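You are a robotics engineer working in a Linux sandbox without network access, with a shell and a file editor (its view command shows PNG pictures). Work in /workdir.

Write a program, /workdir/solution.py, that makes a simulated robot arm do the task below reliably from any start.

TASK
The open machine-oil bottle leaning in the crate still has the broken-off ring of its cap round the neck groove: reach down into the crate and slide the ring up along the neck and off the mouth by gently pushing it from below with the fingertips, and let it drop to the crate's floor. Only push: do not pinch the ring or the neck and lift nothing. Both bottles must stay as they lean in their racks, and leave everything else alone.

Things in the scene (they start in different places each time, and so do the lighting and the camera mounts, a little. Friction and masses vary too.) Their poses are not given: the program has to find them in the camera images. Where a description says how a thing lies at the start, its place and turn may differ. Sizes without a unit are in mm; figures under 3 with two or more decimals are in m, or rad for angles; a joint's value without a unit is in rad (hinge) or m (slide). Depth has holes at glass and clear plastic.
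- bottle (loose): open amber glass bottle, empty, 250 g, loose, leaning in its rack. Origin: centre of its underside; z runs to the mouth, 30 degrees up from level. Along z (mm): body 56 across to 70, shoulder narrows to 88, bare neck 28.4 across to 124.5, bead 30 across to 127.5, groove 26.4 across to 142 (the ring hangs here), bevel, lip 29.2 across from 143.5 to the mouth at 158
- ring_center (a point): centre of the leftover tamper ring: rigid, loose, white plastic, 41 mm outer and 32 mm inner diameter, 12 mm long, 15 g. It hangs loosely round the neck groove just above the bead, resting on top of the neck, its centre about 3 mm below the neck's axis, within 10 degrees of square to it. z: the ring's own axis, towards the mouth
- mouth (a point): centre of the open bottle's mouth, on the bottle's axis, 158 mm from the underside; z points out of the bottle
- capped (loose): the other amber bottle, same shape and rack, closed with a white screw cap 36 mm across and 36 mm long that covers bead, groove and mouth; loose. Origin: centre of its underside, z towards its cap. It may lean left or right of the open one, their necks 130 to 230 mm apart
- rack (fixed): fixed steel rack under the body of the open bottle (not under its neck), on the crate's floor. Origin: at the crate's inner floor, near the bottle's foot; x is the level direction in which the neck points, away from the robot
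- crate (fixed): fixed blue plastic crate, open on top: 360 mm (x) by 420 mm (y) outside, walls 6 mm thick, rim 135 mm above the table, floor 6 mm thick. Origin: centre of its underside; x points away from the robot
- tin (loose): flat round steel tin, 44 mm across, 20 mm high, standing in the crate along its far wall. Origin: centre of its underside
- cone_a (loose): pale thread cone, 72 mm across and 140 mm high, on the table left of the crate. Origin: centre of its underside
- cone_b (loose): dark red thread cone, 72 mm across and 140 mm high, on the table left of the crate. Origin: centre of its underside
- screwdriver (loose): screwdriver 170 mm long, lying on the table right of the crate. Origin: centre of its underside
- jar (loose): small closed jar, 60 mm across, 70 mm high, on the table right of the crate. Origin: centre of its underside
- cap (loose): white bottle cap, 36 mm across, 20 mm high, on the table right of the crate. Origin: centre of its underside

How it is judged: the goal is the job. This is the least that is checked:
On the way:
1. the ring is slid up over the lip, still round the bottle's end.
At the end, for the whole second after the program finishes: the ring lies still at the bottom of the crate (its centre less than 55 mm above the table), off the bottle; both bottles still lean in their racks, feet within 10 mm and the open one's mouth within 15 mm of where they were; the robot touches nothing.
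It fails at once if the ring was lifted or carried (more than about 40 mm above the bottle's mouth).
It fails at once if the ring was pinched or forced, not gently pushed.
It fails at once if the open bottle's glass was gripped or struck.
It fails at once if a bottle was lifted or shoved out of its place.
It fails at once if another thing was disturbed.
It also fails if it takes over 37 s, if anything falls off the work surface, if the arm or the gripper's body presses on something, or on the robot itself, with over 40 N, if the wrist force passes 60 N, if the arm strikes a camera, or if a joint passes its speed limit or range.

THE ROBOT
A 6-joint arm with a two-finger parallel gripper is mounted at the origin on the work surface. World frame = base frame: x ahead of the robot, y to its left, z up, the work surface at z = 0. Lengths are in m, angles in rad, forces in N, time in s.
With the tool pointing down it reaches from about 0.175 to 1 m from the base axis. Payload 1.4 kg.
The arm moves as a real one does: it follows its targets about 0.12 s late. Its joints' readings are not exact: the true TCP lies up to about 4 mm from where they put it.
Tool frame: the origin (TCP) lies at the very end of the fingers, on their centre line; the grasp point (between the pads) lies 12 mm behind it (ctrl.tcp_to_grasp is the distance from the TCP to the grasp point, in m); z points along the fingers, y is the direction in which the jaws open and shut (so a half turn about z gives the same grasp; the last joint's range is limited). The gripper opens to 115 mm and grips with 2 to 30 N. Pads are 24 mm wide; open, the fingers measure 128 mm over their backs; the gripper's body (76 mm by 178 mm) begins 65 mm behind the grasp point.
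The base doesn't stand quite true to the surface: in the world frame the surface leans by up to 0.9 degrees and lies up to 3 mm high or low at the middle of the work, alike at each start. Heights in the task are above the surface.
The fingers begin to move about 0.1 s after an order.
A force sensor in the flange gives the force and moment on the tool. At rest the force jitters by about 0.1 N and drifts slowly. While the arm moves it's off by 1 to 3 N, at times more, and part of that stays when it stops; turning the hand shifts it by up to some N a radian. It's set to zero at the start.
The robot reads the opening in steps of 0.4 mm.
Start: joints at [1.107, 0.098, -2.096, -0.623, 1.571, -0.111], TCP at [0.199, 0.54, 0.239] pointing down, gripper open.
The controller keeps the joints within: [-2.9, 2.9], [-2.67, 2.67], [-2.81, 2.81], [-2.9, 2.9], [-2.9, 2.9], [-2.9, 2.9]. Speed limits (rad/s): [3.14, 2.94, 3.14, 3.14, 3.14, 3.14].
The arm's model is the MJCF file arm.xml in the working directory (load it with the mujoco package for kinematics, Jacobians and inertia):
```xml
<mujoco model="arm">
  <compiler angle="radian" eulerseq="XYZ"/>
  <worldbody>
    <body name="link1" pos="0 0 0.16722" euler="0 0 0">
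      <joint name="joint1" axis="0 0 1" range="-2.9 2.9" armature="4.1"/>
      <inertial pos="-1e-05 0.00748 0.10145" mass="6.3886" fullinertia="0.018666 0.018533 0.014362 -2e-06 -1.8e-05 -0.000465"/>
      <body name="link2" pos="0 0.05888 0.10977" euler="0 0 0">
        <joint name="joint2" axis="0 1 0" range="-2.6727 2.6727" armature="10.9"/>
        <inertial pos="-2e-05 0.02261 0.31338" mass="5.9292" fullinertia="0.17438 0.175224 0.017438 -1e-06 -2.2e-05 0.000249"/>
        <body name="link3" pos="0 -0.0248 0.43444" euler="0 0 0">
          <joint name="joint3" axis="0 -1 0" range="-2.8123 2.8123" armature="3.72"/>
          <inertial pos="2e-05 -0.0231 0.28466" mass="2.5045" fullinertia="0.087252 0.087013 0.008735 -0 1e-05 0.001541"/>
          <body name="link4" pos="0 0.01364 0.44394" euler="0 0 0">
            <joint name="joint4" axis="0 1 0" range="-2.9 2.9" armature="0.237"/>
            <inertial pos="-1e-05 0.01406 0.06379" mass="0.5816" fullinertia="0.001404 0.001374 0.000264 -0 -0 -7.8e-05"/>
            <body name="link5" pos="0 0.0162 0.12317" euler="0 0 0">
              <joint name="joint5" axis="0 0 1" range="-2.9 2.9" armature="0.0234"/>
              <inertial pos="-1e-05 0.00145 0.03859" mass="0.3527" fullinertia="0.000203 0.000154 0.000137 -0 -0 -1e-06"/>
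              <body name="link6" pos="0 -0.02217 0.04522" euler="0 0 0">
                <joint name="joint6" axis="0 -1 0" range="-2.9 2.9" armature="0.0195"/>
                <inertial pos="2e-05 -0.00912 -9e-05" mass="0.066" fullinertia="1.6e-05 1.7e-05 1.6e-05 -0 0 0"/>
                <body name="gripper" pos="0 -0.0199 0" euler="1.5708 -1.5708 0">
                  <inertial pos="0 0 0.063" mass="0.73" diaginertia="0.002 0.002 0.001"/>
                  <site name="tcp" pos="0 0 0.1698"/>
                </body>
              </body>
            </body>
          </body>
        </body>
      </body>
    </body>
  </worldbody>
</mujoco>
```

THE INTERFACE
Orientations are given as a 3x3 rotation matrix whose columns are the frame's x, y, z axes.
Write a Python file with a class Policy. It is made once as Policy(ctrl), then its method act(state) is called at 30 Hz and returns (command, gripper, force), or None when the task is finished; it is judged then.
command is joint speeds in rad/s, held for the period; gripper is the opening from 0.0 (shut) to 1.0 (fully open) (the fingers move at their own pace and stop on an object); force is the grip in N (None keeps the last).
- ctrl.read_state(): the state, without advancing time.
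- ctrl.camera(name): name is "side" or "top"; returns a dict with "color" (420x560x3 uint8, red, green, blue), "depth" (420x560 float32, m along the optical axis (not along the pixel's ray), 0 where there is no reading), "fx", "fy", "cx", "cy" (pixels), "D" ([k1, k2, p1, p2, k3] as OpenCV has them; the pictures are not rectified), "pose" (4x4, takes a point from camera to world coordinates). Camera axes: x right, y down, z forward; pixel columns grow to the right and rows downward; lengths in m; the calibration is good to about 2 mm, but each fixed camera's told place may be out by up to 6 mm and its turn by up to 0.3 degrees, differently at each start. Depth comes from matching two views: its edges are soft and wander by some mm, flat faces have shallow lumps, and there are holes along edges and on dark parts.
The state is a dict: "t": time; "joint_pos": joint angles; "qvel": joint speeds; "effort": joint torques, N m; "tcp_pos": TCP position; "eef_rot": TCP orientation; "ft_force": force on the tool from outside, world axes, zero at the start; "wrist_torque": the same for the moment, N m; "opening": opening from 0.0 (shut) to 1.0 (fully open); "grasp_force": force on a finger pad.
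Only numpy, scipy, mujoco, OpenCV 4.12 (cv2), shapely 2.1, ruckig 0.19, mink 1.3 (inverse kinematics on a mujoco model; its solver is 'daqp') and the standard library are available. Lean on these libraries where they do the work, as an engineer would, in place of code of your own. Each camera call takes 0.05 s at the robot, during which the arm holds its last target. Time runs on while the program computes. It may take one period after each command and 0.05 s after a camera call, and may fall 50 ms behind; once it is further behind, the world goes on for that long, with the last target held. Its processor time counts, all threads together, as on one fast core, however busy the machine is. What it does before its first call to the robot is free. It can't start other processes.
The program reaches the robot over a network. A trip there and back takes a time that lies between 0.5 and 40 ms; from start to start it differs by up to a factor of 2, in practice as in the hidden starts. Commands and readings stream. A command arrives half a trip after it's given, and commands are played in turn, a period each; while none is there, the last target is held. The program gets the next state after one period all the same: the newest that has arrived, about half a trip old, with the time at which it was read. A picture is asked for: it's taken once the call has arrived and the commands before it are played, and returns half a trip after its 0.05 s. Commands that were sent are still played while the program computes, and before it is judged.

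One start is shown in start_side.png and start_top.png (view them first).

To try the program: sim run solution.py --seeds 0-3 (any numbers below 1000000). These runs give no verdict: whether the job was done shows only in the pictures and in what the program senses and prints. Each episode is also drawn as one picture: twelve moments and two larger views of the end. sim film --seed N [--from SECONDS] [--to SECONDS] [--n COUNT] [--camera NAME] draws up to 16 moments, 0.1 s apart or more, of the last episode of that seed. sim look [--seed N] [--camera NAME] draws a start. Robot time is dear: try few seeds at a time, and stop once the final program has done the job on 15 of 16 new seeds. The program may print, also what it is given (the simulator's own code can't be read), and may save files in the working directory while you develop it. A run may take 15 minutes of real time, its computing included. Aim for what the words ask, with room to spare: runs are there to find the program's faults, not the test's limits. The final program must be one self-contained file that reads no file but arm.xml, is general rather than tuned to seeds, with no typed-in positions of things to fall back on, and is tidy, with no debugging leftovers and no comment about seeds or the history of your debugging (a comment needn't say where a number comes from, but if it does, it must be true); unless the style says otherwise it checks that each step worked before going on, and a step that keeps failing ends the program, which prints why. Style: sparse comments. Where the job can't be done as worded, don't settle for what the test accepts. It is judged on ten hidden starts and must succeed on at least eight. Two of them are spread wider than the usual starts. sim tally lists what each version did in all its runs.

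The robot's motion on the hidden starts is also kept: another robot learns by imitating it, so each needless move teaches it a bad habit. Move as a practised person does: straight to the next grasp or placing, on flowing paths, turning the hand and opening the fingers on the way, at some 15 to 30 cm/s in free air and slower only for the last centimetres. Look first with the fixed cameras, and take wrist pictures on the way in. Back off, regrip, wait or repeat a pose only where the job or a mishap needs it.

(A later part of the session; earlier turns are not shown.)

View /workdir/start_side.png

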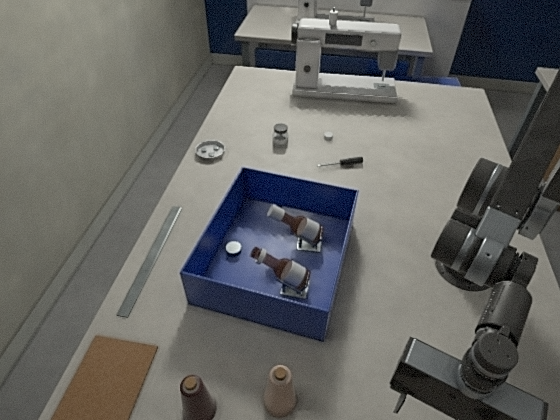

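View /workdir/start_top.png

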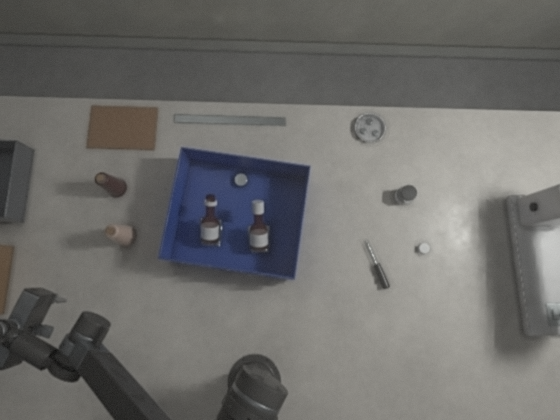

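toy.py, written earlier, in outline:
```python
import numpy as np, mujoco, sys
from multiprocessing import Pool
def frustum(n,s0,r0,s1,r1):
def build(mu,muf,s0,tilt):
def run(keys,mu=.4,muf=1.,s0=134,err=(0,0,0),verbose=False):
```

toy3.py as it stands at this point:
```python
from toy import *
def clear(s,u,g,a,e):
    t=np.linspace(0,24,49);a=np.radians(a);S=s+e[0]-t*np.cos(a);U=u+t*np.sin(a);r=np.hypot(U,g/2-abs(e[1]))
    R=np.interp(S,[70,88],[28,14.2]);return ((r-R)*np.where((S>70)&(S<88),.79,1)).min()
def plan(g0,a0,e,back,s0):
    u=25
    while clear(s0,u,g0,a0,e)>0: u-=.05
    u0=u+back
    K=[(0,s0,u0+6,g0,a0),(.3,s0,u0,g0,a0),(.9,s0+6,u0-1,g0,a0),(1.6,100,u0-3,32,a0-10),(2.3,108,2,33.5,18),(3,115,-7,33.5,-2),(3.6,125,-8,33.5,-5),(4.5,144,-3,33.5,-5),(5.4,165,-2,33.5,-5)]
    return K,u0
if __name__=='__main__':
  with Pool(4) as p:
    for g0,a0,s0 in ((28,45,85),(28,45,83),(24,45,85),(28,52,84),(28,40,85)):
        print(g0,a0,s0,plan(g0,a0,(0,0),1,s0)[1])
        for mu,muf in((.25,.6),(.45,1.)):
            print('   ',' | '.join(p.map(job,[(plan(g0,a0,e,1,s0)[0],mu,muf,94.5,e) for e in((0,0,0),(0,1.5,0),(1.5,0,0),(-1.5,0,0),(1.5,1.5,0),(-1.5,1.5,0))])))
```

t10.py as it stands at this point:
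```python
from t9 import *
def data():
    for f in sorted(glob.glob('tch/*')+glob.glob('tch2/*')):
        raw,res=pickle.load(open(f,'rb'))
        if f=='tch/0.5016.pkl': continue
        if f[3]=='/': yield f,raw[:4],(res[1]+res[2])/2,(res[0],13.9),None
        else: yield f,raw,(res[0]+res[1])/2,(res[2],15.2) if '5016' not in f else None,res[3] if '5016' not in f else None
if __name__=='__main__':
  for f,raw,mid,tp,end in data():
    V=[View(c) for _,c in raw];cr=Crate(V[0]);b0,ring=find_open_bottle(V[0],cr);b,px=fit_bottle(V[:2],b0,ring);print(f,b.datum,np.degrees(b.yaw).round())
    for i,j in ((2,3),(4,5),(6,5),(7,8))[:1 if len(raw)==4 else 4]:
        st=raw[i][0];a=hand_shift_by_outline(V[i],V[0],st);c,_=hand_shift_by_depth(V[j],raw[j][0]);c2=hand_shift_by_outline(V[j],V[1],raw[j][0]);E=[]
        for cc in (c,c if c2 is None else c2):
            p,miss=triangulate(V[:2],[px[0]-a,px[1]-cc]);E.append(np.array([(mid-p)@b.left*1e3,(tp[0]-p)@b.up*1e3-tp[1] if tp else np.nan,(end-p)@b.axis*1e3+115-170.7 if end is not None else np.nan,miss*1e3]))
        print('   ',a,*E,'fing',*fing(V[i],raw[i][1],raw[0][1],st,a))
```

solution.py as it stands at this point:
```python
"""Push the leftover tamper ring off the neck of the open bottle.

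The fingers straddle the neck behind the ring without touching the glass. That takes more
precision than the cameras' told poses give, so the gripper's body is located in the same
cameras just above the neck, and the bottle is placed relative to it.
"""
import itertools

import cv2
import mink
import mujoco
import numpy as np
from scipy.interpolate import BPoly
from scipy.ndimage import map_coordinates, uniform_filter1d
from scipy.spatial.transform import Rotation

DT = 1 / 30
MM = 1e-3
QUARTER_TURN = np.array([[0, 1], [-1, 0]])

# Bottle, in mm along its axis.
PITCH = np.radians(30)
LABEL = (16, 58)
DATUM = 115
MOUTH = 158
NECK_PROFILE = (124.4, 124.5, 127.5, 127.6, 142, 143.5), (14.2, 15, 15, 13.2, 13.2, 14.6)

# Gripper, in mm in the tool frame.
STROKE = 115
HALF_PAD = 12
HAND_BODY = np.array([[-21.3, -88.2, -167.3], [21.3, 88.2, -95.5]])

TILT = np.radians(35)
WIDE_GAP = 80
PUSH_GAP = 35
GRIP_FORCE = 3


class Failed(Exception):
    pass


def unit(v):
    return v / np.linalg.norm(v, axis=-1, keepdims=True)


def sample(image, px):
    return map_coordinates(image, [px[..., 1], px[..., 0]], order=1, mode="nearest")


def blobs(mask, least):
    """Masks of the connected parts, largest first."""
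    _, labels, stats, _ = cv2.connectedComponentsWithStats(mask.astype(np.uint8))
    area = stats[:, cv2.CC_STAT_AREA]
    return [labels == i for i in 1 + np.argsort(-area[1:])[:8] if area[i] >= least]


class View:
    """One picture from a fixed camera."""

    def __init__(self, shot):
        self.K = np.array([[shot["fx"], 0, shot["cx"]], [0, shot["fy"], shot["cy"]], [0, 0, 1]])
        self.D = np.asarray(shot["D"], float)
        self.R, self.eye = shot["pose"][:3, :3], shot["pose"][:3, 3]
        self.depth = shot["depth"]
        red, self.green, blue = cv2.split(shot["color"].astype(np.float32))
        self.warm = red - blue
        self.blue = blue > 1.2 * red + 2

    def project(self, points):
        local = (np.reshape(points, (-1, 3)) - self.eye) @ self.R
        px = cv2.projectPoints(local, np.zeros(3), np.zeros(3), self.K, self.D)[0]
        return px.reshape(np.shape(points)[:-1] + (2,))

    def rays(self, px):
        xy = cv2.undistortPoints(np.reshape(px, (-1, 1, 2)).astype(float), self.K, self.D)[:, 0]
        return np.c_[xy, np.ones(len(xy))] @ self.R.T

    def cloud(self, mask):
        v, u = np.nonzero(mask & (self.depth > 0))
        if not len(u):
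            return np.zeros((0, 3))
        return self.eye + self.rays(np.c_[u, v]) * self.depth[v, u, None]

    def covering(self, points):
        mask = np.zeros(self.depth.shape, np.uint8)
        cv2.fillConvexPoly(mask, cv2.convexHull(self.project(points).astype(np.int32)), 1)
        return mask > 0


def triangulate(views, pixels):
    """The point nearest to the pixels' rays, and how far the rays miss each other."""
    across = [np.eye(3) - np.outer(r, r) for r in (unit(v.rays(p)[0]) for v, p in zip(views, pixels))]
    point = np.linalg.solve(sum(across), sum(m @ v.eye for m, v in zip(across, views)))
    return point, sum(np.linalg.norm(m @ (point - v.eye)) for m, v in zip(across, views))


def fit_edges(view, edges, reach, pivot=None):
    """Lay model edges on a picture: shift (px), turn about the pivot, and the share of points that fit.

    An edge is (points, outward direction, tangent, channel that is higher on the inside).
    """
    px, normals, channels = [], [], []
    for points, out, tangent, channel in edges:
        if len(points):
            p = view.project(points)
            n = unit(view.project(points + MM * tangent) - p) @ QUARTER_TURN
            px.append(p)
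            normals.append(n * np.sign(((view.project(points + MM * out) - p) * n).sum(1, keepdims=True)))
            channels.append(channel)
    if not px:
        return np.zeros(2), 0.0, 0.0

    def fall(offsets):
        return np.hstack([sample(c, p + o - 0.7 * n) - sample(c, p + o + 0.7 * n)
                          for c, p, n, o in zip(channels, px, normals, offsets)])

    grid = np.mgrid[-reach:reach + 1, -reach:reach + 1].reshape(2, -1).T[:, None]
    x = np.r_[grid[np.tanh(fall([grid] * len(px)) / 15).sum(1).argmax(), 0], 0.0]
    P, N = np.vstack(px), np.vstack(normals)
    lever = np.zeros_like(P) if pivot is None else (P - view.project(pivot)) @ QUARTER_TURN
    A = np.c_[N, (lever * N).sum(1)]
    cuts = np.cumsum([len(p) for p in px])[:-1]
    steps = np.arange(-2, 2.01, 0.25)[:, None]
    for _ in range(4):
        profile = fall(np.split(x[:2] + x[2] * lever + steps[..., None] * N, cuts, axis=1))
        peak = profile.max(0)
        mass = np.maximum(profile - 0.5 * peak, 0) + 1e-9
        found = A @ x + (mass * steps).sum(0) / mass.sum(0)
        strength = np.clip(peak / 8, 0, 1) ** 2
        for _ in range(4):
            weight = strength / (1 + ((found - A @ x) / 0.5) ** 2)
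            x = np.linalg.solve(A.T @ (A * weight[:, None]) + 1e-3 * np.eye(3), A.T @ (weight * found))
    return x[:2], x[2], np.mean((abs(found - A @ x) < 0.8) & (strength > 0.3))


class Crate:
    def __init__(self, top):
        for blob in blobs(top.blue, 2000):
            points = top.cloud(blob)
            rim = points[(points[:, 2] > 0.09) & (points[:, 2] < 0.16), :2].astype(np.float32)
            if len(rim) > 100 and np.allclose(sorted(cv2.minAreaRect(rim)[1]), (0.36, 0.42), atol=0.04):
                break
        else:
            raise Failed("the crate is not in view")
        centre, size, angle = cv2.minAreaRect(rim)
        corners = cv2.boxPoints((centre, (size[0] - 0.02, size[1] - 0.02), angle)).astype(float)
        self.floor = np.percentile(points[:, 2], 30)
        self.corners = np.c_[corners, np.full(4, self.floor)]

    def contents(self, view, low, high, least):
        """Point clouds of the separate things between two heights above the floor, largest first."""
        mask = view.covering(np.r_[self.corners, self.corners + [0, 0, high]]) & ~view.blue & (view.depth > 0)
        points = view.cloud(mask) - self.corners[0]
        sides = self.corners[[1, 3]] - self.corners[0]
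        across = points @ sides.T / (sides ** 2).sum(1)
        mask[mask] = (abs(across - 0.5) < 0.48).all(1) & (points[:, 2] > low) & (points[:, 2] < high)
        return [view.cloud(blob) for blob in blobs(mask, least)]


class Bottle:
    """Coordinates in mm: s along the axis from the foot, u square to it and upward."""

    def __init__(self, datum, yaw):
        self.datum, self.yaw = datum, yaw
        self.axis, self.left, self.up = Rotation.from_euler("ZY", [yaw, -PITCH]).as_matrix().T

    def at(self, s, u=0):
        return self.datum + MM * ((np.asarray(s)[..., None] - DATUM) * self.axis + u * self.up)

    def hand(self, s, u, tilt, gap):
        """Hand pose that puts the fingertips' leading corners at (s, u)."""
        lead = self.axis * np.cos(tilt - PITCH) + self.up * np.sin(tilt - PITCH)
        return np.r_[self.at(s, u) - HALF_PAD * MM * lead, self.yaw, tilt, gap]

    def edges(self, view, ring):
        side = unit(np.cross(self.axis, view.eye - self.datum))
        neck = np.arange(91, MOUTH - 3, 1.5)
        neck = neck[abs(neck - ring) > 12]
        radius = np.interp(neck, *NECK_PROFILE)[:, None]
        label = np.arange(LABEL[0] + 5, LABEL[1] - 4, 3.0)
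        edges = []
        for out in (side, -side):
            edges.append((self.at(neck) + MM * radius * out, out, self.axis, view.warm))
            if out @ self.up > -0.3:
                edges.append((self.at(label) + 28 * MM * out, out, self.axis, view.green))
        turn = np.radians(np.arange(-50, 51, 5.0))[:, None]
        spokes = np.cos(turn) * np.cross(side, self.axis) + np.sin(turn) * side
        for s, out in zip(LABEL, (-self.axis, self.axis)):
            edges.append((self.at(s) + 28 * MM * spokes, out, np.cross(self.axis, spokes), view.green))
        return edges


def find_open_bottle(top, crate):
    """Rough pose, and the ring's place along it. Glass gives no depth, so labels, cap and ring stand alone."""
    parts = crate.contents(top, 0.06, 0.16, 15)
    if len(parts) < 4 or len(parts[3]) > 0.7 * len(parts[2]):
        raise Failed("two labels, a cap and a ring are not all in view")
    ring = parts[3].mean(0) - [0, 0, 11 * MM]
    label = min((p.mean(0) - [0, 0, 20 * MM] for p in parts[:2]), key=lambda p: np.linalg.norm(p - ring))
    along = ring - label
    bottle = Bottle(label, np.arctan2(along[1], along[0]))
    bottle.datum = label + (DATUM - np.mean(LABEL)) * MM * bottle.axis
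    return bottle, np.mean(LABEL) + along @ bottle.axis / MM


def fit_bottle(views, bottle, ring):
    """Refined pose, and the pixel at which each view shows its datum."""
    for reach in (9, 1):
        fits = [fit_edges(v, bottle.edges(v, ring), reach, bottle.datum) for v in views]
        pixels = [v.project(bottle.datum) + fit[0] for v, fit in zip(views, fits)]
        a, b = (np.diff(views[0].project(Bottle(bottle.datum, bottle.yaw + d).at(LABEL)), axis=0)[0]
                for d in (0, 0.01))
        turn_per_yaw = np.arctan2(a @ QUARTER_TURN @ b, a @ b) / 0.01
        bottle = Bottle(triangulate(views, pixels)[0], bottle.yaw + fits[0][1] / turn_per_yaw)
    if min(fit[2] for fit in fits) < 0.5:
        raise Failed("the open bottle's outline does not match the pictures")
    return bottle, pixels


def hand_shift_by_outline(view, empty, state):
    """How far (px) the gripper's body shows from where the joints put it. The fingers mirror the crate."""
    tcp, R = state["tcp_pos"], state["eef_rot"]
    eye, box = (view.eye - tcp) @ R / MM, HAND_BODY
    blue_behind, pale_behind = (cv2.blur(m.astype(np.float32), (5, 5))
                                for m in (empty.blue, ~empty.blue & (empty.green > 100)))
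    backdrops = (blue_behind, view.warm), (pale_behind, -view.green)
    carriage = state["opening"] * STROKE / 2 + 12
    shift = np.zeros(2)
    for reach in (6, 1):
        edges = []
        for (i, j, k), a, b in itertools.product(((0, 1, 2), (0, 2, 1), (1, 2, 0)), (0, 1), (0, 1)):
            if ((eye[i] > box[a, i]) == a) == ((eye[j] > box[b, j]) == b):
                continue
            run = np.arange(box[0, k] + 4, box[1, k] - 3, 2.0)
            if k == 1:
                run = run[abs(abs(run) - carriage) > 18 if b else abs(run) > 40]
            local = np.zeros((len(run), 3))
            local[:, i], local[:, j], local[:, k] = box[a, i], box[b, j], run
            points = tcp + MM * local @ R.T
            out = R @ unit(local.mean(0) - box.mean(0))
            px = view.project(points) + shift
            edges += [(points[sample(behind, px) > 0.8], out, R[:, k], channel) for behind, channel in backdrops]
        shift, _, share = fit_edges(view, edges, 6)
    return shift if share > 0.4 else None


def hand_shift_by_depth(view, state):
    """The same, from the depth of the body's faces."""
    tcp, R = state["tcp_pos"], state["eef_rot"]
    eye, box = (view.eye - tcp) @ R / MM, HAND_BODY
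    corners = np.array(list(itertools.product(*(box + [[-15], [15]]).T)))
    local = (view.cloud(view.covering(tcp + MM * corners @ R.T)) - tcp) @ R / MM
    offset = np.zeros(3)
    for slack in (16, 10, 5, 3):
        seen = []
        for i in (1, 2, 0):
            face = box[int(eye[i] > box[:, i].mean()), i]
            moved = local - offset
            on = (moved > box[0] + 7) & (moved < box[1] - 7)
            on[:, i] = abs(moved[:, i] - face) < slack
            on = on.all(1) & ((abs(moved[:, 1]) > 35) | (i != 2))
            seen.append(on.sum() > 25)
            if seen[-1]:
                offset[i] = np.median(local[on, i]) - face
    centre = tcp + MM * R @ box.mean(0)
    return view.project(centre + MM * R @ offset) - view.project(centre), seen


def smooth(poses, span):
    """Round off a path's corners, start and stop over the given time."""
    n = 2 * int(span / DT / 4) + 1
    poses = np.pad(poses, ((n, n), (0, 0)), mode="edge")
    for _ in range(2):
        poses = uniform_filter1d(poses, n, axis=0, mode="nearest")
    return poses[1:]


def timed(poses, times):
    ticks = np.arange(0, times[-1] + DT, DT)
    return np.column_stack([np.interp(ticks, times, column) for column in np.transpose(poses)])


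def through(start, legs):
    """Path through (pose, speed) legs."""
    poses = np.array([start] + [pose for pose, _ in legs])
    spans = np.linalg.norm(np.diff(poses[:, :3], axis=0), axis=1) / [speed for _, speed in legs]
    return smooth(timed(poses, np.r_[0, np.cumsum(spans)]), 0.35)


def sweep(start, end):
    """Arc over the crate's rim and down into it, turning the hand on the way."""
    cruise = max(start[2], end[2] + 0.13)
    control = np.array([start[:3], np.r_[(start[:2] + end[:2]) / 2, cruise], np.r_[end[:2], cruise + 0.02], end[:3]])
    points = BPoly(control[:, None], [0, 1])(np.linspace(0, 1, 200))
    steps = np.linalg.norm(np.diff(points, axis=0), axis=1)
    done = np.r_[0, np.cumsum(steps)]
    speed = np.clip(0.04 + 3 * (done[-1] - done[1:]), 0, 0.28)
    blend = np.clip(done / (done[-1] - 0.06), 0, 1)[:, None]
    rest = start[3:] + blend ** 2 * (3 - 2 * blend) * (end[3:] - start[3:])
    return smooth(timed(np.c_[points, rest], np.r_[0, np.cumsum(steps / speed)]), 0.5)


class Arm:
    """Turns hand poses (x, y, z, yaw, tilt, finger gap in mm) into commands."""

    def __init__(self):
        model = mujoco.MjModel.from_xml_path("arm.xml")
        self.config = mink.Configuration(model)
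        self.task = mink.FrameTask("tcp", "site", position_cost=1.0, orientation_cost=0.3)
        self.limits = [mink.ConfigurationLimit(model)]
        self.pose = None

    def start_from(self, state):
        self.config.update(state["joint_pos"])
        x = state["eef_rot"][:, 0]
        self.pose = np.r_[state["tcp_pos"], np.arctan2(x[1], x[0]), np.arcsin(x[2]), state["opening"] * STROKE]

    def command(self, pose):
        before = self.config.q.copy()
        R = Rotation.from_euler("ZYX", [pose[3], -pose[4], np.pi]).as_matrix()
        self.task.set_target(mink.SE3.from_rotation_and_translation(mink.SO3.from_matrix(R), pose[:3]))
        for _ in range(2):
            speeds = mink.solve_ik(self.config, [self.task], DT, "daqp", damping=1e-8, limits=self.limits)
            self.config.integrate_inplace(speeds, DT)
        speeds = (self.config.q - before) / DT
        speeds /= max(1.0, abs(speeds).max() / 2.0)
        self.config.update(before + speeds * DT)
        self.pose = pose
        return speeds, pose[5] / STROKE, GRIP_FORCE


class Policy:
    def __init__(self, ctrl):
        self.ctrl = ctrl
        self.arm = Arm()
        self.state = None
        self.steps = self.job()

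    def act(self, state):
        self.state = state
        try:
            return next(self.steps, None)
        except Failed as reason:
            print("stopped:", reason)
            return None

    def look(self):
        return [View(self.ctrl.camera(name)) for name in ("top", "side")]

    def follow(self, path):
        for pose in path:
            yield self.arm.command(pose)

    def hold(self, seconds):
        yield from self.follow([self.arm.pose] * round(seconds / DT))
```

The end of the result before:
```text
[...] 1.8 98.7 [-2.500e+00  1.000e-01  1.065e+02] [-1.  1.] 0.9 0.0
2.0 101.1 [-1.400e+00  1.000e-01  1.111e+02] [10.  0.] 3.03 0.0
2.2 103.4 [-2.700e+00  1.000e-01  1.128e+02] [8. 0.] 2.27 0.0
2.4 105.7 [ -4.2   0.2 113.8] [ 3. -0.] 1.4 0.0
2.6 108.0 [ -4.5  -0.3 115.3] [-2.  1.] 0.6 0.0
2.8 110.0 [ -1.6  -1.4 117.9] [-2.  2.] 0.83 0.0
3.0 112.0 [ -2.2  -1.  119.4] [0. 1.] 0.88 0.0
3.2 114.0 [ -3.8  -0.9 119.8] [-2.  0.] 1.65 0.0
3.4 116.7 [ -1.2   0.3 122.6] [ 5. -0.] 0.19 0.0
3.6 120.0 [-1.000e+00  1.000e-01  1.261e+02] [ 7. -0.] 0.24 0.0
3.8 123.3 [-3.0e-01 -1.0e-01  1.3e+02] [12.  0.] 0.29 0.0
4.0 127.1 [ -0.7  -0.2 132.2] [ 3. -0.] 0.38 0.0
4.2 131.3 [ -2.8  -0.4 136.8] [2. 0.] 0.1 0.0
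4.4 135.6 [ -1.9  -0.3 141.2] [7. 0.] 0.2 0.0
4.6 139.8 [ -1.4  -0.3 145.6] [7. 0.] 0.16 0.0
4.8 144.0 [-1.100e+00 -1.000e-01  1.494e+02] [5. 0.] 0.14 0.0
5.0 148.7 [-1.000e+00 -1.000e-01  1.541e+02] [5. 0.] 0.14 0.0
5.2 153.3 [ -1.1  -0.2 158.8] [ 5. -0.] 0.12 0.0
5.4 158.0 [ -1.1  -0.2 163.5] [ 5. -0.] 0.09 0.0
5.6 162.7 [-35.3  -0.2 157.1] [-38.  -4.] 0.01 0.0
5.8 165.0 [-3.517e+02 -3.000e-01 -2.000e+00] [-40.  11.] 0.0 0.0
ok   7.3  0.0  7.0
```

```bash
cd /workdir; cat > toy3.py <<'E'
from toy import *
def clear(s,u,g,a,e):
    t=np.linspace(0,24,49);a=np.radians(a);S=s+e[0]-t*np.cos(a);U=u+t*np.sin(a);r=np.hypot(np.maximum(U,0),g/2-abs(e[1]))
    R=np.interp(S,[70,88],[28,14.2]);return ((r-R)*np.where((S>70)&(S<88),.79,1)).min()
def plan(g0,a0,e,back,s0):
    u=25
    while clear(s0,u,g0,a0,e)>0: u-=.05
    u0=u+back;um=9.5 if g0>26 else 11.5
    K=[(0,s0,u0+6,g0,a0),(.3,s0,u0,g0,a0),(.9,s0+7,u0,g0,a0-5),(1.6,101,u0,g0,22),(2.2,109,u0,g0,3),(2.8,112,5,33,-5),(3.3,114,-9,33.5,-5),(3.9,126,-7,33.5,-5),(4.8,144,-2,33.5,-5),(5.7,165,-1,33.5,-5)]
    return K,u0
if __name__=='__main__':
  with Pool(4) as p:
    for g0,a0,s0 in ((28,45,85),(28,45,86.5),(24,45,86),(30,45,85.5),(28,40,86)):
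        K,u0=plan(g0,a0,(0,0),1,s0);K=np.array(K);print(g0,a0,s0,u0,np.round([clear(*[np.interp(t,K[:,0],K[:,j]) for j in range(1,5)],(0,0)) for t in np.arange(.3,4,.2)],1))
        for mu,muf in((.25,.6),(.45,1.)):
            print('   ',' | '.join(p.map(job,[(plan(g0,a0,e,1,s0)[0],mu,muf,94.5,e) for e in((0,0,0),(0,1.2,0),(1.5,0,0),(-1.5,0,0),(1.5,1.2,0),(-1.5,1.2,0))])))
E
time python toy3.py
```

```text
28 45 85 10.749999999999783 [0.6 1.7 2.7 3.5 3.1 2.7 2.4 2.  1.6 1.5 1.4 1.3 1.7 2.4 2.4 2.6 2.6 2.6
 2.6]
    ok   0.7  0.0  0.1 | ok   0.6  0.0  0.0 | ok   4.0 11.6  3.2 | ok   0.8  0.0  0.1 | ok   3.7  0.0  2.6 | BAD 19.8 34.8 40.2
    ok   1.0  0.0  0.2 | BAD  5.1  5.3 41.7 | ok  48.2  4.1  4.6 | ok   1.1  0.0  0.2 | ok  20.9  0.0  3.5 | BAD 26.2 46.8 40.1
28 45 86.5 9.249999999999762 [0.6 1.7 2.6 2.6 2.6 2.1 1.6 1.1 0.8 0.7 0.8 1.  1.6 2.4 2.4 2.6 2.6 2.6
 2.6]
    ok   4.0 11.6  3.2 | ok   3.7  0.0  2.3 | ok  47.9 25.9  4.6 | ok   0.6  0.0  0.1 | ok  43.3  7.4  5.3 | ok   0.5 23.8  0.3
    ok  48.2  4.1  4.6 | ok  20.9  0.0  3.5 | BAD 119.3 614.9 63.9 | ok   1.0  0.0  0.2 | BAD 85.6 572.7 69.0 | BAD 13.0 38.4 41.2
24 45 86 11.449999999999793 [0.6 1.9 2.4 2.4 2.4 2.4 2.1 1.6 1.1 0.8 0.6 0.7 1.5 2.4 2.4 2.6 2.6 2.6
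 2.6]
    ok   3.0  0.0  2.1 | ok   3.3  0.0  1.4 | ok   5.8  4.4  3.5 | ok   0.9  0.0  0.1 | ok  24.4  0.0  4.8 | BAD 23.2 57.6 39.3
    ok  26.2  0.0  3.2 | ok   9.6  0.0  1.8 | ok  107.0 28.9  7.7 | ok   1.4  0.0  0.2 | ok  58.5 19.5  8.8 | BAD 14.9 51.5 40.1
30 45 85.5 9.449999999999765 [0.6 1.7 2.5 3.3 2.9 2.4 2.1 1.7 1.4 1.4 1.4 1.4 1.8 2.4 2.4 2.6 2.6 2.6
 2.6]
    ok   3.1  0.0  0.4 | ok   0.8  0.0  0.1 | ok   9.9  0.0  2.2 | ok   0.8  0.0  0.1 | ok   3.9  2.1  3.0 | BAD 27.5 43.8 40.0
    ok   4.3  0.0  0.2 | ok   1.0  0.0  0.1 | ok  30.3 13.7  6.4 | ok   1.0  0.0  0.2 | ok  39.1 14.3  6.5 | BAD 41.2 50.0 39.3
28 40 86 11.799999999999798 [0.7 1.4 2.2 2.9 2.9 2.9 2.9 2.7 2.3 2.1 1.8 1.5 1.7 2.4 2.4 2.6 2.6 2.6
 2.6]
    ok   0.6  0.0  0.1 | BAD  6.3 17.0 41.9 | ok  16.3  7.5  3.7 | BAD  6.3 16.8 39.9 | ok  27.2 13.5  3.8 | BAD 186.1 373.7 52.7
    ok   1.0  0.0  0.2 | BAD  6.1  8.8 41.8 | BAD 75.7 735.0 94.5 | BAD 12.2 38.2 39.5 | ok  40.0  9.3  5.1 | BAD 270.0 515.1 59.2

real	0m59.991s
user	2m49.369s
sys	0m0.194s
```

```bash
cd /workdir; cat > toy4.py <<'E'
from toy import *
def ctl(S,e,a0):
    p=np.array([80,27.,1,a0])
    def go(q,T,guard=99):
        nonlocal p
        a=p.copy()
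        for k in np.arange(1,int(T*1000)+1)/int(T*1000):
            p=a+k*(np.array(q)-a);yield p
            if S['f']>guard: return
    yield from go(p,.4)
    yield from go([80,14,1,a0],2,.9)
    du=p[1]-20.3
    yield from go([80,21.1+du,1,a0],.2)
    yield from go([87.5,15.4+du,1,a0],1.5,.9)
    u=p[1]+.2;S['u']=(round(du,1),round(u+e[2],1))
    for q,T in (([94,u,1,a0-3],.7),([100,u,1,20],.7),([106,u,1,10],.5),([107,16+du,10,9],.25),([108,13.5+du,22,8],.25),([109,9+du,30,7],.25),([110,3+du,33.5,6],.25),([111,-5+du,33.5,4],.3),([120,-4+du,33.5,-2],.5),([126,-7+du,33.5,-5],.3),([144,-2+du,33.5,-5],.9),([165,-1+du,33.5,-5],.9),([165,0,33.5,-5],.3)): yield from go(q,T)
def run(mu,muf,err,a0,verbose=False):
    m=build(mu,muf,95,0);d=mujoco.MjData(m);f=np.zeros(6);Fr=Fg=mv=rs=gs=0;S={'f':0}
    for i,(s,u,g,a) in enumerate(ctl(S,err,a0)):
        a=np.radians(a)
        for j,sg in enumerate((1,-1)):
            d.mocap_pos[j]=np.array([u+12*np.sin(a)+err[2],sg*g/2+err[1],s-12*np.cos(a)+err[0]])/1e3;d.mocap_quat[j]=[np.cos(a/2),0,-np.sin(a/2),0]
            if i==0: d.qpos[14+7*j:21+7*j]=np.r_[d.mocap_pos[j],d.mocap_quat[j]]
        mujoco.mj_step(m,d)
        if i%5==0:
            r=gl=0
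            for k,c in enumerate(d.contact):
                b=sorted(m.geom_bodyid[[c.geom1,c.geom2]])
                if b[1]>2: mujoco.mj_contactForce(m,d,k,f);r+=f[0]*(b[0]==2);gl+=f[0]*(b[0]==1)
            rs+=(r-rs)/8;gs+=(gl-gs)/8;S['f']=rs+gs;Fr=max(Fr,rs);Fg=max(Fg,gs);mv=max(mv,np.linalg.norm(d.xpos[1]+d.xmat[1].reshape(3,3)[:,2]*.158-[0,0,.158]))
            if verbose and i%200==0: print(i,round(s,1),round(u,1),round(g),(d.qpos[7:10]*1e3).round(1),np.degrees(np.arcsin(d.xmat[2].reshape(3,3)[:2,2])).round(),round(rs,2),round(gs,2))
    return '%s %4.1f %4.1f %4.1f u%.1f'%('ok ' if d.qpos[7]<-.06 else 'BAD',Fr,Fg,mv*1e3,S['u'][1])
def job(a): return run(*a)
if __name__=='__main__':
  with Pool(4) as p:
    for a0 in (40,45):
        for mu,muf in((.2,.6),(.3,1.),(.45,1.)):
            print(a0,mu,' | '.join(p.map(job,[(mu,muf,e,a0) for e in((0,0,0),(0,1.2,2),(1.2,0,-2),(-1.2,0,0),(1.2,1.2,0),(-1.2,1.2,0))])))
  print(run(.3,1,(0,0,0),40,True))
E
time python toy4.py
```

```text
40 0.2 ok   1.9  5.8  4.3 u15.4 | ok   1.9  2.9  4.6 u15.5 | ok   2.1  6.1  6.3 u14.5 | ok   1.9  6.3  3.7 u16.3 | ok   2.1  3.1  6.1 u14.6 | ok   1.9 36.2  3.8 u16.4
40 0.3 ok   2.1  5.7  5.9 u16.5 | ok   2.1  3.0  5.8 u16.5 | ok   2.7  6.0  7.5 u16.5 | ok   2.3  6.3  5.1 u16.5 | ok   2.0  3.1  1.0 u16.5 | ok   2.2 45.8  4.8 u16.5
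40 0.45 ok   2.6  5.7  6.7 u16.5 | ok   2.6  2.9  6.5 u16.5 | ok   3.2  5.9  8.2 u16.5 | ok   2.7  6.1  6.2 u16.5 | ok   2.2  3.1  0.6 u16.5 | ok   2.4 42.5  5.4 u16.5
45 0.2 ok   1.9  6.0  4.5 u16.7 | ok   1.9  3.1  4.5 u16.7 | ok   1.9  6.4  6.1 u16.6 | ok   1.9  6.5  3.8 u16.6 | ok   2.0  3.2  5.6 u16.7 | ok   1.9 36.2  3.9 u16.7
45 0.3 ok   2.3  6.0  6.0 u16.7 | ok   2.3  3.1  6.1 u16.7 | ok   2.0  6.4  1.2 u16.7 | ok   2.3  6.6  5.1 u16.7 | ok   2.3  3.3  6.7 u16.7 | ok   2.2 43.4  5.0 u16.7
45 0.45 ok   2.9  6.0  6.6 u16.7 | ok   2.5  3.1  6.5 u16.7 | ok   2.3  6.2  3.0 u16.7 | BAD  2.6  6.4  6.3 u16.7 | ok   2.5  3.2  0.7 u16.7 | ok   2.6 43.1  5.8 u16.7
0 80.0 27.0 1 [-1.7 -0.  95. ] [0. 0.] 0.0 0.0
200 80.0 27.0 1 [-1.3  0.1 91.6] [-4.  0.] 0.0 0.0
400 80.0 27.0 1 [-1.3  0.1 91.6] [-4.  0.] 0.0 0.0
600 80.0 25.7 1 [-1.3  0.1 91.6] [-4.  0.] 0.0 0.0
800 80.0 24.4 1 [-1.3  0.1 91.6] [-4.  0.] 0.0 0.0
1000 80.0 23.1 1 [-1.3  0.1 91.6] [-4.  0.] 0.0 0.0
1200 80.0 21.8 1 [-1.3  0.1 91.6] [-4.  0.] 0.0 0.0
1400 80.0 20.5 1 [-1.3  0.1 91.6] [-4.  0.] 0.0 0.0
1600 80.0 20.7 1 [-1.3  0.1 91.6] [-4.  0.] 0.0 0.27
1800 80.7 20.4 1 [-1.3  0.1 91.6] [-4.  0.] 0.0 0.0
2000 81.7 19.6 1 [-1.3  0.1 91.6] [-4.  0.] 0.0 0.0
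2200 82.7 18.9 1 [-1.3  0.1 91.6] [-4.  0.] 0.0 0.0
2400 83.7 18.1 1 [-1.3  0.1 91.6] [-4.  0.] 0.0 0.0
2600 84.7 17.3 1 [-1.3  0.1 91.6] [-4.  0.] 0.0 0.0
2800 85.7 16.6 1 [-1.7  0.2 93.3] [-1.  0.] 0.17 0.0
3000 87.5 16.3 1 [-1.9  0.2 95.3] [-0.  0.] 1.19 0.0
3200 89.8 16.4 1 [-1.9  0.2 97.5] [-0.  0.] 0.69 0.0
3400 92.0 16.4 1 [-1.9  0.2 99.6] [-0.  0.] 0.57 0.0
3600 94.2 16.5 1 [ -1.9   0.2 101.7] [-0. -0.] 0.7 0.0
3800 95.9 16.5 1 [ -1.9   0.2 103.2] [-0.  0.] 0.34 0.0
4000 97.6 16.5 1 [ -1.9   0.2 104.6] [-0.  0.] 0.34 0.0
4200 99.4 16.5 1 [ -1.9   0.2 106.1] [-0.  0.] 0.37 0.0
4400 101.5 16.5 1 [ -1.9   0.2 108. ] [-0.  0.] 0.39 0.0
4600 103.9 16.5 1 [ -1.9   0.2 110.2] [-0.  0.] 0.32 0.0
4800 106.1 16.4 2 [ -1.9   0.2 112.3] [-0.  0.] 0.22 0.0
5000 106.9 15.9 9 [ -1.9   0.2 113.1] [-0.  0.] 0.06 0.0
5200 107.7 14.1 18 [ -1.9   0.2 113.9] [-0. -0.] 0.11 0.0
5400 108.5 11.1 26 [ -1.9   0.2 114.8] [-0. -0.] 0.14 0.0
5600 109.3 7.0 31 [-1.900e+00  1.000e-01  1.157e+02] [-0. -0.] 0.04 0.0
5800 110.1 2.2 34 [-1.900e+00  1.000e-01  1.168e+02] [-0.  0.] 0.09 0.0
6000 110.8 -3.2 34 [-1.900e+00  1.000e-01  1.177e+02] [-0. -0.] 0.14 0.0
6200 113.2 -4.9 34 [-1.800e+00  1.000e-01  1.196e+02] [ 0. -0.] 1.78 0.0
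6400 116.8 -4.5 34 [-1.400e+00  1.000e-01  1.226e+02] [ 0. -0.] 2.06 0.0
6600 120.5 -4.4 34 [-1.200e+00  1.000e-01  1.264e+02] [4. 0.] 0.42 0.0
6800 124.5 -6.4 34 [  0.4   0.2 132. ] [16. -0.] 0.2 0.0
7000 128.5 -6.5 34 [-6.000e-01  1.000e-01  1.336e+02] [ 5. -0.] 0.16 0.0
7200 132.5 -5.4 34 [-2.600e+00  1.000e-01  1.379e+02] [3. 0.] 0.1 0.0
7400 136.5 -4.2 34 [-1.800e+00  1.000e-01  1.421e+02] [ 6. -0.] 0.17 0.0
7600 140.5 -3.1 34 [-1.50e+00  1.00e-01  1.46e+02] [3. 0.] 0.1 0.0
7800 144.6 -2.1 34 [-1.600e+00  1.000e-01  1.501e+02] [ 0. -0.] 0.13 0.0
8000 149.2 -1.9 34 [-1.000e+00  1.000e-01  1.547e+02] [ 5. -0.] 0.13 0.0
8200 153.9 -1.7 34 [-1.200e+00  1.000e-01  1.594e+02] [3. 0.] 0.1 0.0
8400 158.6 -1.5 34 [-2.300e+00  1.000e-01  1.641e+02] [-3.  0.] 0.1 0.0
8600 163.2 -1.2 34 [-178.9    0.2   80.4] [-87.   0.] 0.0 0.0
8800 165.0 -0.7 34 [-6.942e+02  2.000e-01 -2.004e+02] [5. 2.] 0.0 0.0
ok   2.1  5.7  5.9 u16.5

real	0m44.783s
user	2m6.562s
sys	0m0.236s
```

```bash
cd /workdir; python - <<'E'
s=open('toy4.py').read()
a=s.index("    for q,T in (");b=s.index("def run")
s=s[:a]+'''    for q,T in (([94,u,1,a0-3],.7),([100,u,1,22],.7),([106,u,1,13],.5),([107,16+du,10,12],.25),([108,13.5+du,22,11],.25),([109,9.5+du,30,9],.25),([110,5+du,33.5,4],.3),([111.5,2+du,34,-5],.4),([113,-6+du,34,-7],.4),([120,-3+du,33.5,-7],.5),([126,-6+du,33.5,-5],.3),([144,-1+du,33.5,-5],.9),([165,0+du,33.5,-5],.9),([165,1,33.5,-5],.3)): yield from go(q,T)
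'''+s[b:]
s=s.replace("Fg=max(Fg,gs);","S['w']=s if gs>Fg else S.get('w',0);Fg=max(Fg,gs);").replace("u%.1f'","u%.1f@%d'").replace("S['u'][1])","S['u'][1],S['w'])").replace("  print(run(.3","  #print(run(.3")
open('toy4.py','w').write(s)
E
python toy4.py
```

```text
40 0.2 ok   0.7  5.8  0.2 u15.4@80 | ok   0.7  2.9  0.1 u15.5@80 | ok   0.7  6.1  0.2 u14.5@80 | ok   0.5  6.3  0.1 u16.3@80 | ok   0.7  3.1  0.2 u14.6@80 | ok   0.6  2.8  0.1 u16.4@80
40 0.3 ok   2.0  5.7  0.2 u16.5@80 | ok   2.1  3.0  0.2 u16.5@80 | ok   2.2  6.0  0.2 u16.5@80 | ok   1.9  6.3  0.2 u16.5@80 | ok   2.0  3.1  0.3 u16.5@80 | ok   2.0  2.9  0.2 u16.5@80
40 0.45 ok   2.6  5.7  0.7 u16.5@80 | ok   2.4  2.9  0.6 u16.5@80 | ok   2.7  5.9  0.7 u16.5@80 | ok   2.2  6.1  0.7 u16.5@80 | ok   2.2  3.1  0.3 u16.5@80 | ok   2.2  2.9  0.3 u16.5@80
45 0.2 ok   1.2  6.0  0.2 u16.7@80 | ok   1.2  3.1  0.2 u16.7@80 | ok   1.3  6.4  0.2 u16.6@80 | ok   1.2  6.5  0.2 u16.6@80 | ok   1.2  3.2  0.2 u16.7@80 | ok   1.3  2.9  0.2 u16.7@80
45 0.3 ok   2.3  6.0  0.2 u16.7@80 | ok   2.3  3.1  0.2 u16.7@80 | ok   2.0  6.4  0.2 u16.7@80 | ok   2.3  6.6  0.2 u16.7@80 | ok   2.0  3.3  0.2 u16.7@80 | ok   2.1  3.0  0.2 u16.7@80
45 0.45 ok   2.5  6.0  0.8 u16.7@80 | ok   2.0  3.1  0.3 u16.7@80 | ok   2.3  6.2  0.7 u16.7@80 | ok   2.6  6.4  0.7 u16.7@80 | ok   2.5  3.2  0.3 u16.7@80 | ok   2.2  3.0  0.5 u16.7@80
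```

```bash
cd /workdir; cp solution.py sol_v0.py; python - <<'E'
s=open('solution.py').read()
def sub(a,b):
    global s
    assert s.count(a)==1,a
    s=s.replace(a,b)
def cut(a,b,new):
    global s
    i=s.index(a);j=s.index(b,i) if b else len(s);s=s[:i]+new+s[j:]
cut("# Bottle, in mm","class Failed",'''# Bottle, in mm along its axis.
PITCH = np.radians(30)
LABEL = (16, 58)
DATUM = 115
MOUTH = 158
NECK_PROFILE = (124.4, 124.5, 127.5, 127.6, 142, 143.5), (14.2, 15, 15, 13.2, 13.2, 14.6)
SHOULDER_POINT = (80, 20.3)

# Gripper, in mm in the tool frame.
STROKE = 115
HALF_PAD = 12
HAND_BODY = np.array([[-21.3, -88.2, -167.3], [21.3, 88.2, -95.5]])
GRIP_FORCE = 3

# Paths as (s, u, tilt in degrees, finger gap, seconds); see Bottle.hand.
GAP = 33.6
HOVER = (118, 30, 35, 56)
STRADDLE = [(118, 8, 35, 36, 0.45), (118.5, -9, 35, GAP, 0.45)]
# The tips rise while the ring climbs the bevel, so that their friction does not hold it down.
PUSH = [(126, -9, 35, GAP, 0.35), (144, -3, 35, GAP, 1.1), (MOUTH + 6, -2, 35, GAP, 0.85)]
WITHDRAW = [(MOUTH + 6, 25, 35, GAP + 6, 0.3), (135, 105, 35, GAP + 6, 0.5)]
# For a ring that has slipped down to the shoulder: nudge its top edge with shut fingers until they
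# have room, open them round the neck behind it, and take it over the bead.
OVER_SHOULDER = [(82, 31, -10, 1, 1.1), (80, 25, -10, 1, 0.3)]
INTO_NOTCH = [(80, 21.1, -10, 1, 0.25), (87.5, 15.4, -10, 1, 1.6)]
NUDGE = [(94, 0, -7, 1, 0.6), (100, 0, 8, 1, 0.6), (106, 0, 17, 1, 0.5)]
ROUND_NECK = [(107, 16, 18, 10, 0.25), (108, 13.5, 19, 22, 0.25), (109, 9.5, 21, 30, 0.25),
              (110, 5, 26, GAP, 0.3), (111.5, 2, 35, GAP, 0.4), (113, -7, 37, GAP, 0.4), (120, -5, 37, GAP, 0.5)]

TOUCH_FORCE = 0.9
JAM_FORCE = 1.7
BUMP_FORCE = 4.0
LAST_START = 21
LAST_LOOK = 35


''')
sub('''class Failed(Exception):
    pass
''','''class Failed(Exception):
    pass


class Blocked(Exception):
    pass
''')
sub('''    def covering(self''','''    def distance(self, points):
        return (points - self.eye) @ self.R[:, 2]

    def filled_depth(self):
        weight = cv2.GaussianBlur((self.depth > 0).astype(np.float32), (0, 0), 1.2)
        return np.where(self.depth > 0, self.depth, cv2.GaussianBlur(self.depth, (0, 0), 1.2) / (weight + 1e-6))

    def covering(self''')
sub("def fit_edges(view, edges, reach, pivot=None):","def fit_edges(view, edges, reach, pivot):")
sub("np.zeros_like(P) if pivot is None else ","")
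cut("        if len(points):\n            p = view","    def fall",'''        p = view.project(points)
        n = unit(view.project(points + MM * tangent) - p) @ QUARTER_TURN
        px.append(p)
        normals.append(n * np.sign(((view.project(points + MM * out) - p) * n).sum(1, keepdims=True)))
        channels.append(channel)

''')
cut("    def contents(","class Bottle",'''    def between(self, view, low, high):
        """Mask of what is in the crate between two heights above its floor."""
        mask = view.covering(np.r_[self.corners, self.corners + [0, 0, high]]) & ~view.blue & (view.depth > 0)
        points = view.cloud(mask) - self.corners[0]
        sides = self.corners[[1, 3]] - self.corners[0]
        across = points @ sides.T / (sides ** 2).sum(1)
        mask[mask] = (abs(across - 0.5) < 0.49).all(1) & (points[:, 2] > low) & (points[:, 2] < high)
        return mask


''')
cut("    def hand(self","def find_open",'''    def hand(self, s, u, tilt, gap):
        """Hand pose with the fingertips' leading corners at (s, u), leaning back from upright by the tilt."""
        tilt = np.radians(tilt)
        lead = self.axis * np.cos(tilt - PITCH) + self.up * np.sin(tilt - PITCH)
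        return np.r_[self.at(s, u) - HALF_PAD * MM * lead, self.yaw, tilt, gap]

    def moved(self, by):
        return Bottle(self.datum + by, self.yaw)

    def height_of(self, pose):
        """u of the leading corners in a hand pose."""
        return (pose[:3] - self.hand(DATUM, 0, np.degrees(pose[4]), 0)[:3]) @ self.up / MM

    def neck_edges(self, view, s):
        side = unit(np.cross(self.axis, view.eye - self.datum))
        radius = np.interp(s, *NECK_PROFILE)[:, None]
        return [(self.at(s) + MM * radius * out, out, self.axis, view.warm) for out in (side, -side)]

    def edges(self, view, ring):
        neck = np.arange(93, MOUTH - 2, 1.5)
        edges = self.neck_edges(view, neck[abs(neck - ring) > 12])
        side = unit(np.cross(self.axis, view.eye - self.datum))
        label = np.arange(LABEL[0] + 5, LABEL[1] - 4, 3.0)
        edges += [(self.at(label) + 28 * MM * out, out, self.axis, view.green)
                  for out in (side, -side) if out @ self.up > -0.3]
        turn = np.radians(np.arange(-50, 51, 5.0))[:, None]
        spokes = np.cos(turn) * np.cross(side, self.axis) + np.sin(turn) * side
        for s, out in zip(LABEL, (-self.axis, self.axis)):
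            edges.append((self.at(s) + 28 * MM * spokes, out, np.cross(self.axis, spokes), view.green))
        return edges

    def ring_place(self, top):
        """s of the ring, the one thing on the neck that gives depth; None if it is not there."""
        s = np.arange(88.0, MOUTH - 5)
        points = np.array([self.at(s, np.sqrt(20.5 ** 2 - y ** 2) - 2) + y * MM * self.left for y in range(-12, 13, 3)])
        px = np.round(top.project(points)).astype(int)
        solid = abs(top.depth[px[..., 1], px[..., 0]] - top.distance(points)) < 0.025
        share = uniform_filter1d(solid.mean(0), 9, mode="nearest")
        return s[share > 0.8 * share.max()].mean() if share.max() > 0.5 else None


''')
sub("parts = crate.contents(top, 0.06, 0.16, 15)","parts = [top.cloud(blob) for blob in blobs(crate.between(top, 0.06, 0.16), 15)]")
sub("- [0, 0, 11 * MM]","- [0, 0, 14 * MM]")
cut("def hand_shift_by_outline","def smooth",'''def face_offsets(view, tcp, R, axes):
    """How far (mm, tool frame) the faces of the gripper's body lie from where the joints put them."""
    eye, box = (view.eye - tcp) @ R / MM, HAND_BODY
    corners = np.array(list(itertools.product(*(box + [[-20], [20]]).T)))
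    local = (view.cloud(view.covering(tcp + MM * corners @ R.T)) - tcp) @ R / MM
    offset = np.zeros(3)
    for slack, i in itertools.product((18, 10, 5, 3), axes):
        face = box[int(eye[i] > box[:, i].mean()), i]
        moved = local - offset
        on = (moved > box[0] + 7) & (moved < box[1] - 7)
        on[:, i] = abs(moved[:, i] - face) < slack
        on = on.all(1) & ((abs(moved[:, 1]) > 35) | (i != 2))
        if on.sum() > 25:
            offset[i] = np.median(local[on, i]) - face
        elif slack == 3 and np.argmin(abs(unit(eye - box.mean(0)))) != i:
            raise Failed("the gripper is not seen where it should be")
    return offset


def end_offset(view, empty, tcp, R):
    """The same across the jaws, from where the body's two ends stand out against the empty scene."""
    eye, box = (view.eye - tcp) @ R / MM, HAND_BODY
    depth, backdrop = view.filled_depth(), empty.filled_depth()
    steps = np.arange(-9, 9.01, 0.75)
    offset = 0.0
    for _ in range(3):
        spill = [], []
        for i, a, end in itertools.product((0, 2), (0, 1), (0, 1)):
            if ((eye[i] > box[a, i]) == a) == ((eye[1] > box[end, 1]) == end):
                continue
            run = np.arange(box[0, 2 - i] + 6, box[1, 2 - i] - 5, 2.0)
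            local = np.zeros((len(steps), len(run), 3))
            local[..., i], local[..., 2 - i] = box[a, i], run
            local[..., 1] = box[end, 1] + offset + steps[:, None]
            points = tcp + MM * local @ R.T
            px = view.project(points)
            behind = sample(backdrop, px)
            covered = np.clip((behind - sample(depth, px)) / (behind - view.distance(points)), 0, 1)
            spill[end].append(np.ptp(steps) * covered.mean())
        offset += (np.mean(spill[1]) - np.mean(spill[0])) / 2
    return offset


def hand_shift(view, state, empty=None):
    """How far (px) the gripper's body shows from where the joints put it. The fingers mirror too much to use."""
    tcp, R = state["tcp_pos"], state["eef_rot"]
    offset = face_offsets(view, tcp, R, (1, 2, 0) if empty is None else (2, 0))
    if empty is not None:
        offset[1] = end_offset(view, empty, tcp + MM * R @ offset, R)
    centre = tcp + MM * R @ HAND_BODY.mean(0)
    return view.project(centre + MM * R @ offset) - view.project(centre)


''')
cut("def through(","def sweep",'''def through(start, bottle, keys):
    poses = [start] + [bottle.hand(*key[:4]) for key in keys]
    return smooth(timed(poses, np.cumsum([0] + [key[4] for key in keys])), 0.3)


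''')
cut("class Policy",None,'''class Policy:
    def __init__(self, ctrl):
        self.ctrl = ctrl
        self.arm = Arm()
        self.state = None
        self.forces = deque(maxlen=20)
        self.steps = self.job()

    def act(self, state):
        self.state = state
        self.forces.append(state["ft_force"])
        try:
            return next(self.steps, None)
        except Failed as reason:
            print("stopped:", reason)
            return None

    def job(self):
        self.arm.start_from(self.state)
        self.survey()
        path = sweep(self.arm.pose, self.seen.hand(*HOVER))
        trim = 0.0
        for _ in range(3):
            yield from self.follow(path)
            yield from self.hold(0.15)
            bottle, ring = self.register()
            bottle = bottle.moved(trim * bottle.left)
            try:
                if ring is not None and ring > 128:
                    yield from self.push(bottle, STRADDLE)
                else:
                    print("the ring lies below the groove")
                    bottle = yield from self.fetch_from_shoulder(bottle)
            except Blocked:
                print("the fingers met resistance")
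                trim += 0.8 * MM * np.clip(self.felt() @ bottle.left, -1, 1)
                yield from self.back_off(bottle)
            top, side = self.look()
            if self.neck_is_bare(top):
                yield from self.await_rest(top, side)
                return
            if self.state["t"] > LAST_START:
                break
            path = through(self.arm.pose, bottle, [HOVER + (0.7,)])
        raise Failed("the ring is still on the neck")

    def look(self):
        return [View(self.ctrl.camera(name)) for name in ("top", "side")]

    def survey(self):
        self.empty = self.look()
        top = self.empty[0]
        self.crate = Crate(top)
        rough, ring = find_open_bottle(top, self.crate)
        fitted, self.pixels = fit_bottle(self.empty, rough, ring)
        ray = top.rays(self.pixels[0])[0]
        self.seen = Bottle(top.eye + ray * (rough.datum[2] - top.eye[2]) / ray[2], fitted.yaw)

    def register(self):
        """The bottle where the joints must take the hand to meet it, and the ring's place on it."""
        shots = [(View(self.ctrl.camera(name)), self.ctrl.read_state()) for name in ("top", "side", "top")]
        shifts = np.mean([hand_shift(*shot, self.empty[0]) for shot in shots[::2]], 0), hand_shift(*shots[1])
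        datum, miss = triangulate(self.empty, np.subtract(self.pixels, shifts))
        if miss > 6 * MM or np.linalg.norm(datum - self.seen.datum) > 30 * MM:
            raise Failed("the cameras disagree about the gripper")
        return Bottle(datum, self.seen.yaw), self.seen.ring_place(shots[-1][0])

    def follow(self, path):
        for pose in path:
            yield self.arm.command(pose)

    def hold(self, seconds):
        yield from self.follow([self.arm.pose] * round(seconds / DT))

    def felt(self, ticks=3):
        """Recent change of force; the sensor's zero wanders too much for the force itself."""
        forces = np.array(self.forces)
        return forces[-ticks:].mean(0) - forces[:8].mean(0)

    def feel_along(self, bottle, keys):
        """Move until the fingertips touch something; gives their u there, or None."""
        for pose in through(self.arm.pose, bottle, keys):
            yield self.arm.command(pose)
            if self.felt(2) @ bottle.up > TOUCH_FORCE:
                return bottle.height_of(np.r_[self.state["tcp_pos"], pose[3:]])
        return None

    def push(self, bottle, lead_in):
        """Along the lead-in, off the mouth and out of the crate, in one guarded move."""
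        times = np.cumsum([sum(key[4] for key in keys) for keys in (lead_in, PUSH)])
        for tick, pose in enumerate(through(self.arm.pose, bottle, lead_in + PUSH + WITHDRAW)):
            yield self.arm.command(pose)
            t = tick * DT
            limit = JAM_FORCE if t > times[0] + 0.6 else BUMP_FORCE
            if t < times[1] and (np.linalg.norm(self.felt()) > limit or self.state["grasp_force"] > 2):
                raise Blocked

    def fetch_from_shoulder(self, bottle):
        yield from self.follow(through(self.arm.pose, bottle, OVER_SHOULDER))
        yield from self.hold(0.5)
        s, u = SHOULDER_POINT
        touch = yield from self.feel_along(bottle, [(s, u - 5, -10, 1, 2.4)])
        if touch is None:
            raise Blocked
        bottle = bottle.moved((touch - u) * MM * bottle.up)
        yield from self.follow(through(self.arm.pose, bottle, INTO_NOTCH[:1]))
        touch = yield from self.feel_along(bottle, INTO_NOTCH[1:])
        level = INTO_NOTCH[-1][1] if touch is None else touch
        nudge = [(s, level + u, tilt, gap, seconds) for s, u, tilt, gap, seconds in NUDGE]
        yield from self.push(bottle, nudge + ROUND_NECK)
        return bottle

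    def back_off(self, bottle):
        here = self.arm.pose
        s = DATUM + HALF_PAD + (here[:3] - bottle.datum) @ bottle.axis / MM - 6
        u, tilt = bottle.height_of(here), np.degrees(here[4])
        keys = [(s, u + 3, tilt, here[5] + 14, 0.25), (s, u + 35, tilt, HOVER[3], 0.5), WITHDRAW[-1][:4] + (1.0,)]
        yield from self.follow(through(here, bottle, keys))

    def neck_is_bare(self, top):
        if self.seen.ring_place(top) is not None:
            return False
        edges = self.seen.neck_edges(top, np.arange(105, MOUTH - 4, 1.5))
        if fit_edges(top, edges, 1, self.seen.datum)[2] < 0.4:
            raise Failed("the bottle's neck is no longer where it was")
        return True

    def await_rest(self, *views):
        """Watch whatever is new on the crate's floor until it has stopped moving."""
        while self.state["t"] < LAST_LOOK:
            yield from self.hold(0.25)
            earlier, views = views, self.look()
            new = moving = 0
            for empty, a, b in zip(self.empty, earlier, views):
                mask = empty.blue & (self.crate.between(a, -0.02, 0.05) | self.crate.between(b, -0.02, 0.05))
                mask &= np.maximum(a.green, b.green) > 1.3 * empty.green
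                new += mask.sum()
                moving += (mask & (abs(cv2.GaussianBlur(a.green - b.green, (0, 0), 1)) > 14)).sum()
            if moving < 4:
                print("the ring lies on the crate's floor" if new > 15 else "the ring is off, but out of sight")
                return
        raise Failed("the ring has not come to rest")
''')
sub("import itertools\n","import itertools\nfrom collections import deque\n")
sub("bottle = yield from self.fetch_from_shoulder(bottle)","yield from self.fetch_from_shoulder(bottle)")
sub("nudge + ROUND_NECK)\n        return bottle\n","nudge + ROUND_NECK)\n")
open('solution.py','w').write(s)
E
cat > t13.py <<'E'
from solution import *
import pickle,glob,time
np.set_printoptions(precision=2,suppress=True,linewidth=200)
def data():
    for f in sorted(glob.glob('tch/*')+glob.glob('tch2/*')):
        raw,res=pickle.load(open(f,'rb'))
        if f=='tch/0.5016.pkl': continue
        if f[3]=='/': yield f,raw[:4]+[raw[2]],(res[1]+res[2])/2,(res[0],13.9),None,raw
        else: yield f,raw,(res[0]+res[1])/2,(res[2],15.2) if '5016' not in f else None,res[3] if '5016' not in f else None,None
class C:
    def __init__(s,raw): s.r=list(raw)
    def camera(s,n): s.st,c=s.r.pop(0);return c
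    def read_state(s): return s.st
for f,raw,mid,tp,end,full in data():
    P=Policy(C(raw));t=time.process_time();P.survey();t1=time.process_time();b,ring=P.register();t2=time.process_time();p=b.datum
    print(f,np.array([(mid-p)@b.left*1e3,(tp[0]-p)@b.up*1e3-tp[1] if tp else np.nan,(end-p)@b.axis*1e3+115-170.7 if end is not None else np.nan]),ring,P.seen.ring_place(P.empty[0]),(p-P.seen.datum)@np.c_[b.axis,b.left,b.up]*1e3,round(t1-t,3),round(t2-t1,3))
    if full:
        V=[View(c) for _,c in full[4:6]];print('   ',P.neck_is_bare(V[0]));P.ctrl=C(full[6:]);P.state={'t':0};P.hold=lambda s:iter(());list(P.await_rest(*V))
E
python t13.py
```

```text
tch/0.4989.pkl [-0.44 -1.43   nan] 136.5 136.5 [1.24 4.09 3.22] 0.096 0.064
Traceback (most recent call last):
  File "/workdir/t13.py", line 18, in <module>
    V=[View(c) for _,c in full[4:6]];print('   ',P.neck_is_bare(V[0]));P.ctrl=C(full[6:]);P.state={'t':0};P.hold=lambda s:iter(());list(P.await_rest(*V))
                                                 ~~~~~~~~~~~~~~^^^^^^
  File "/workdir/solution.py", line 503, in neck_is_bare
    raise Failed("the bottle's neck is no longer where it was")
solution.Failed: the bottle's neck is no longer where it was
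```

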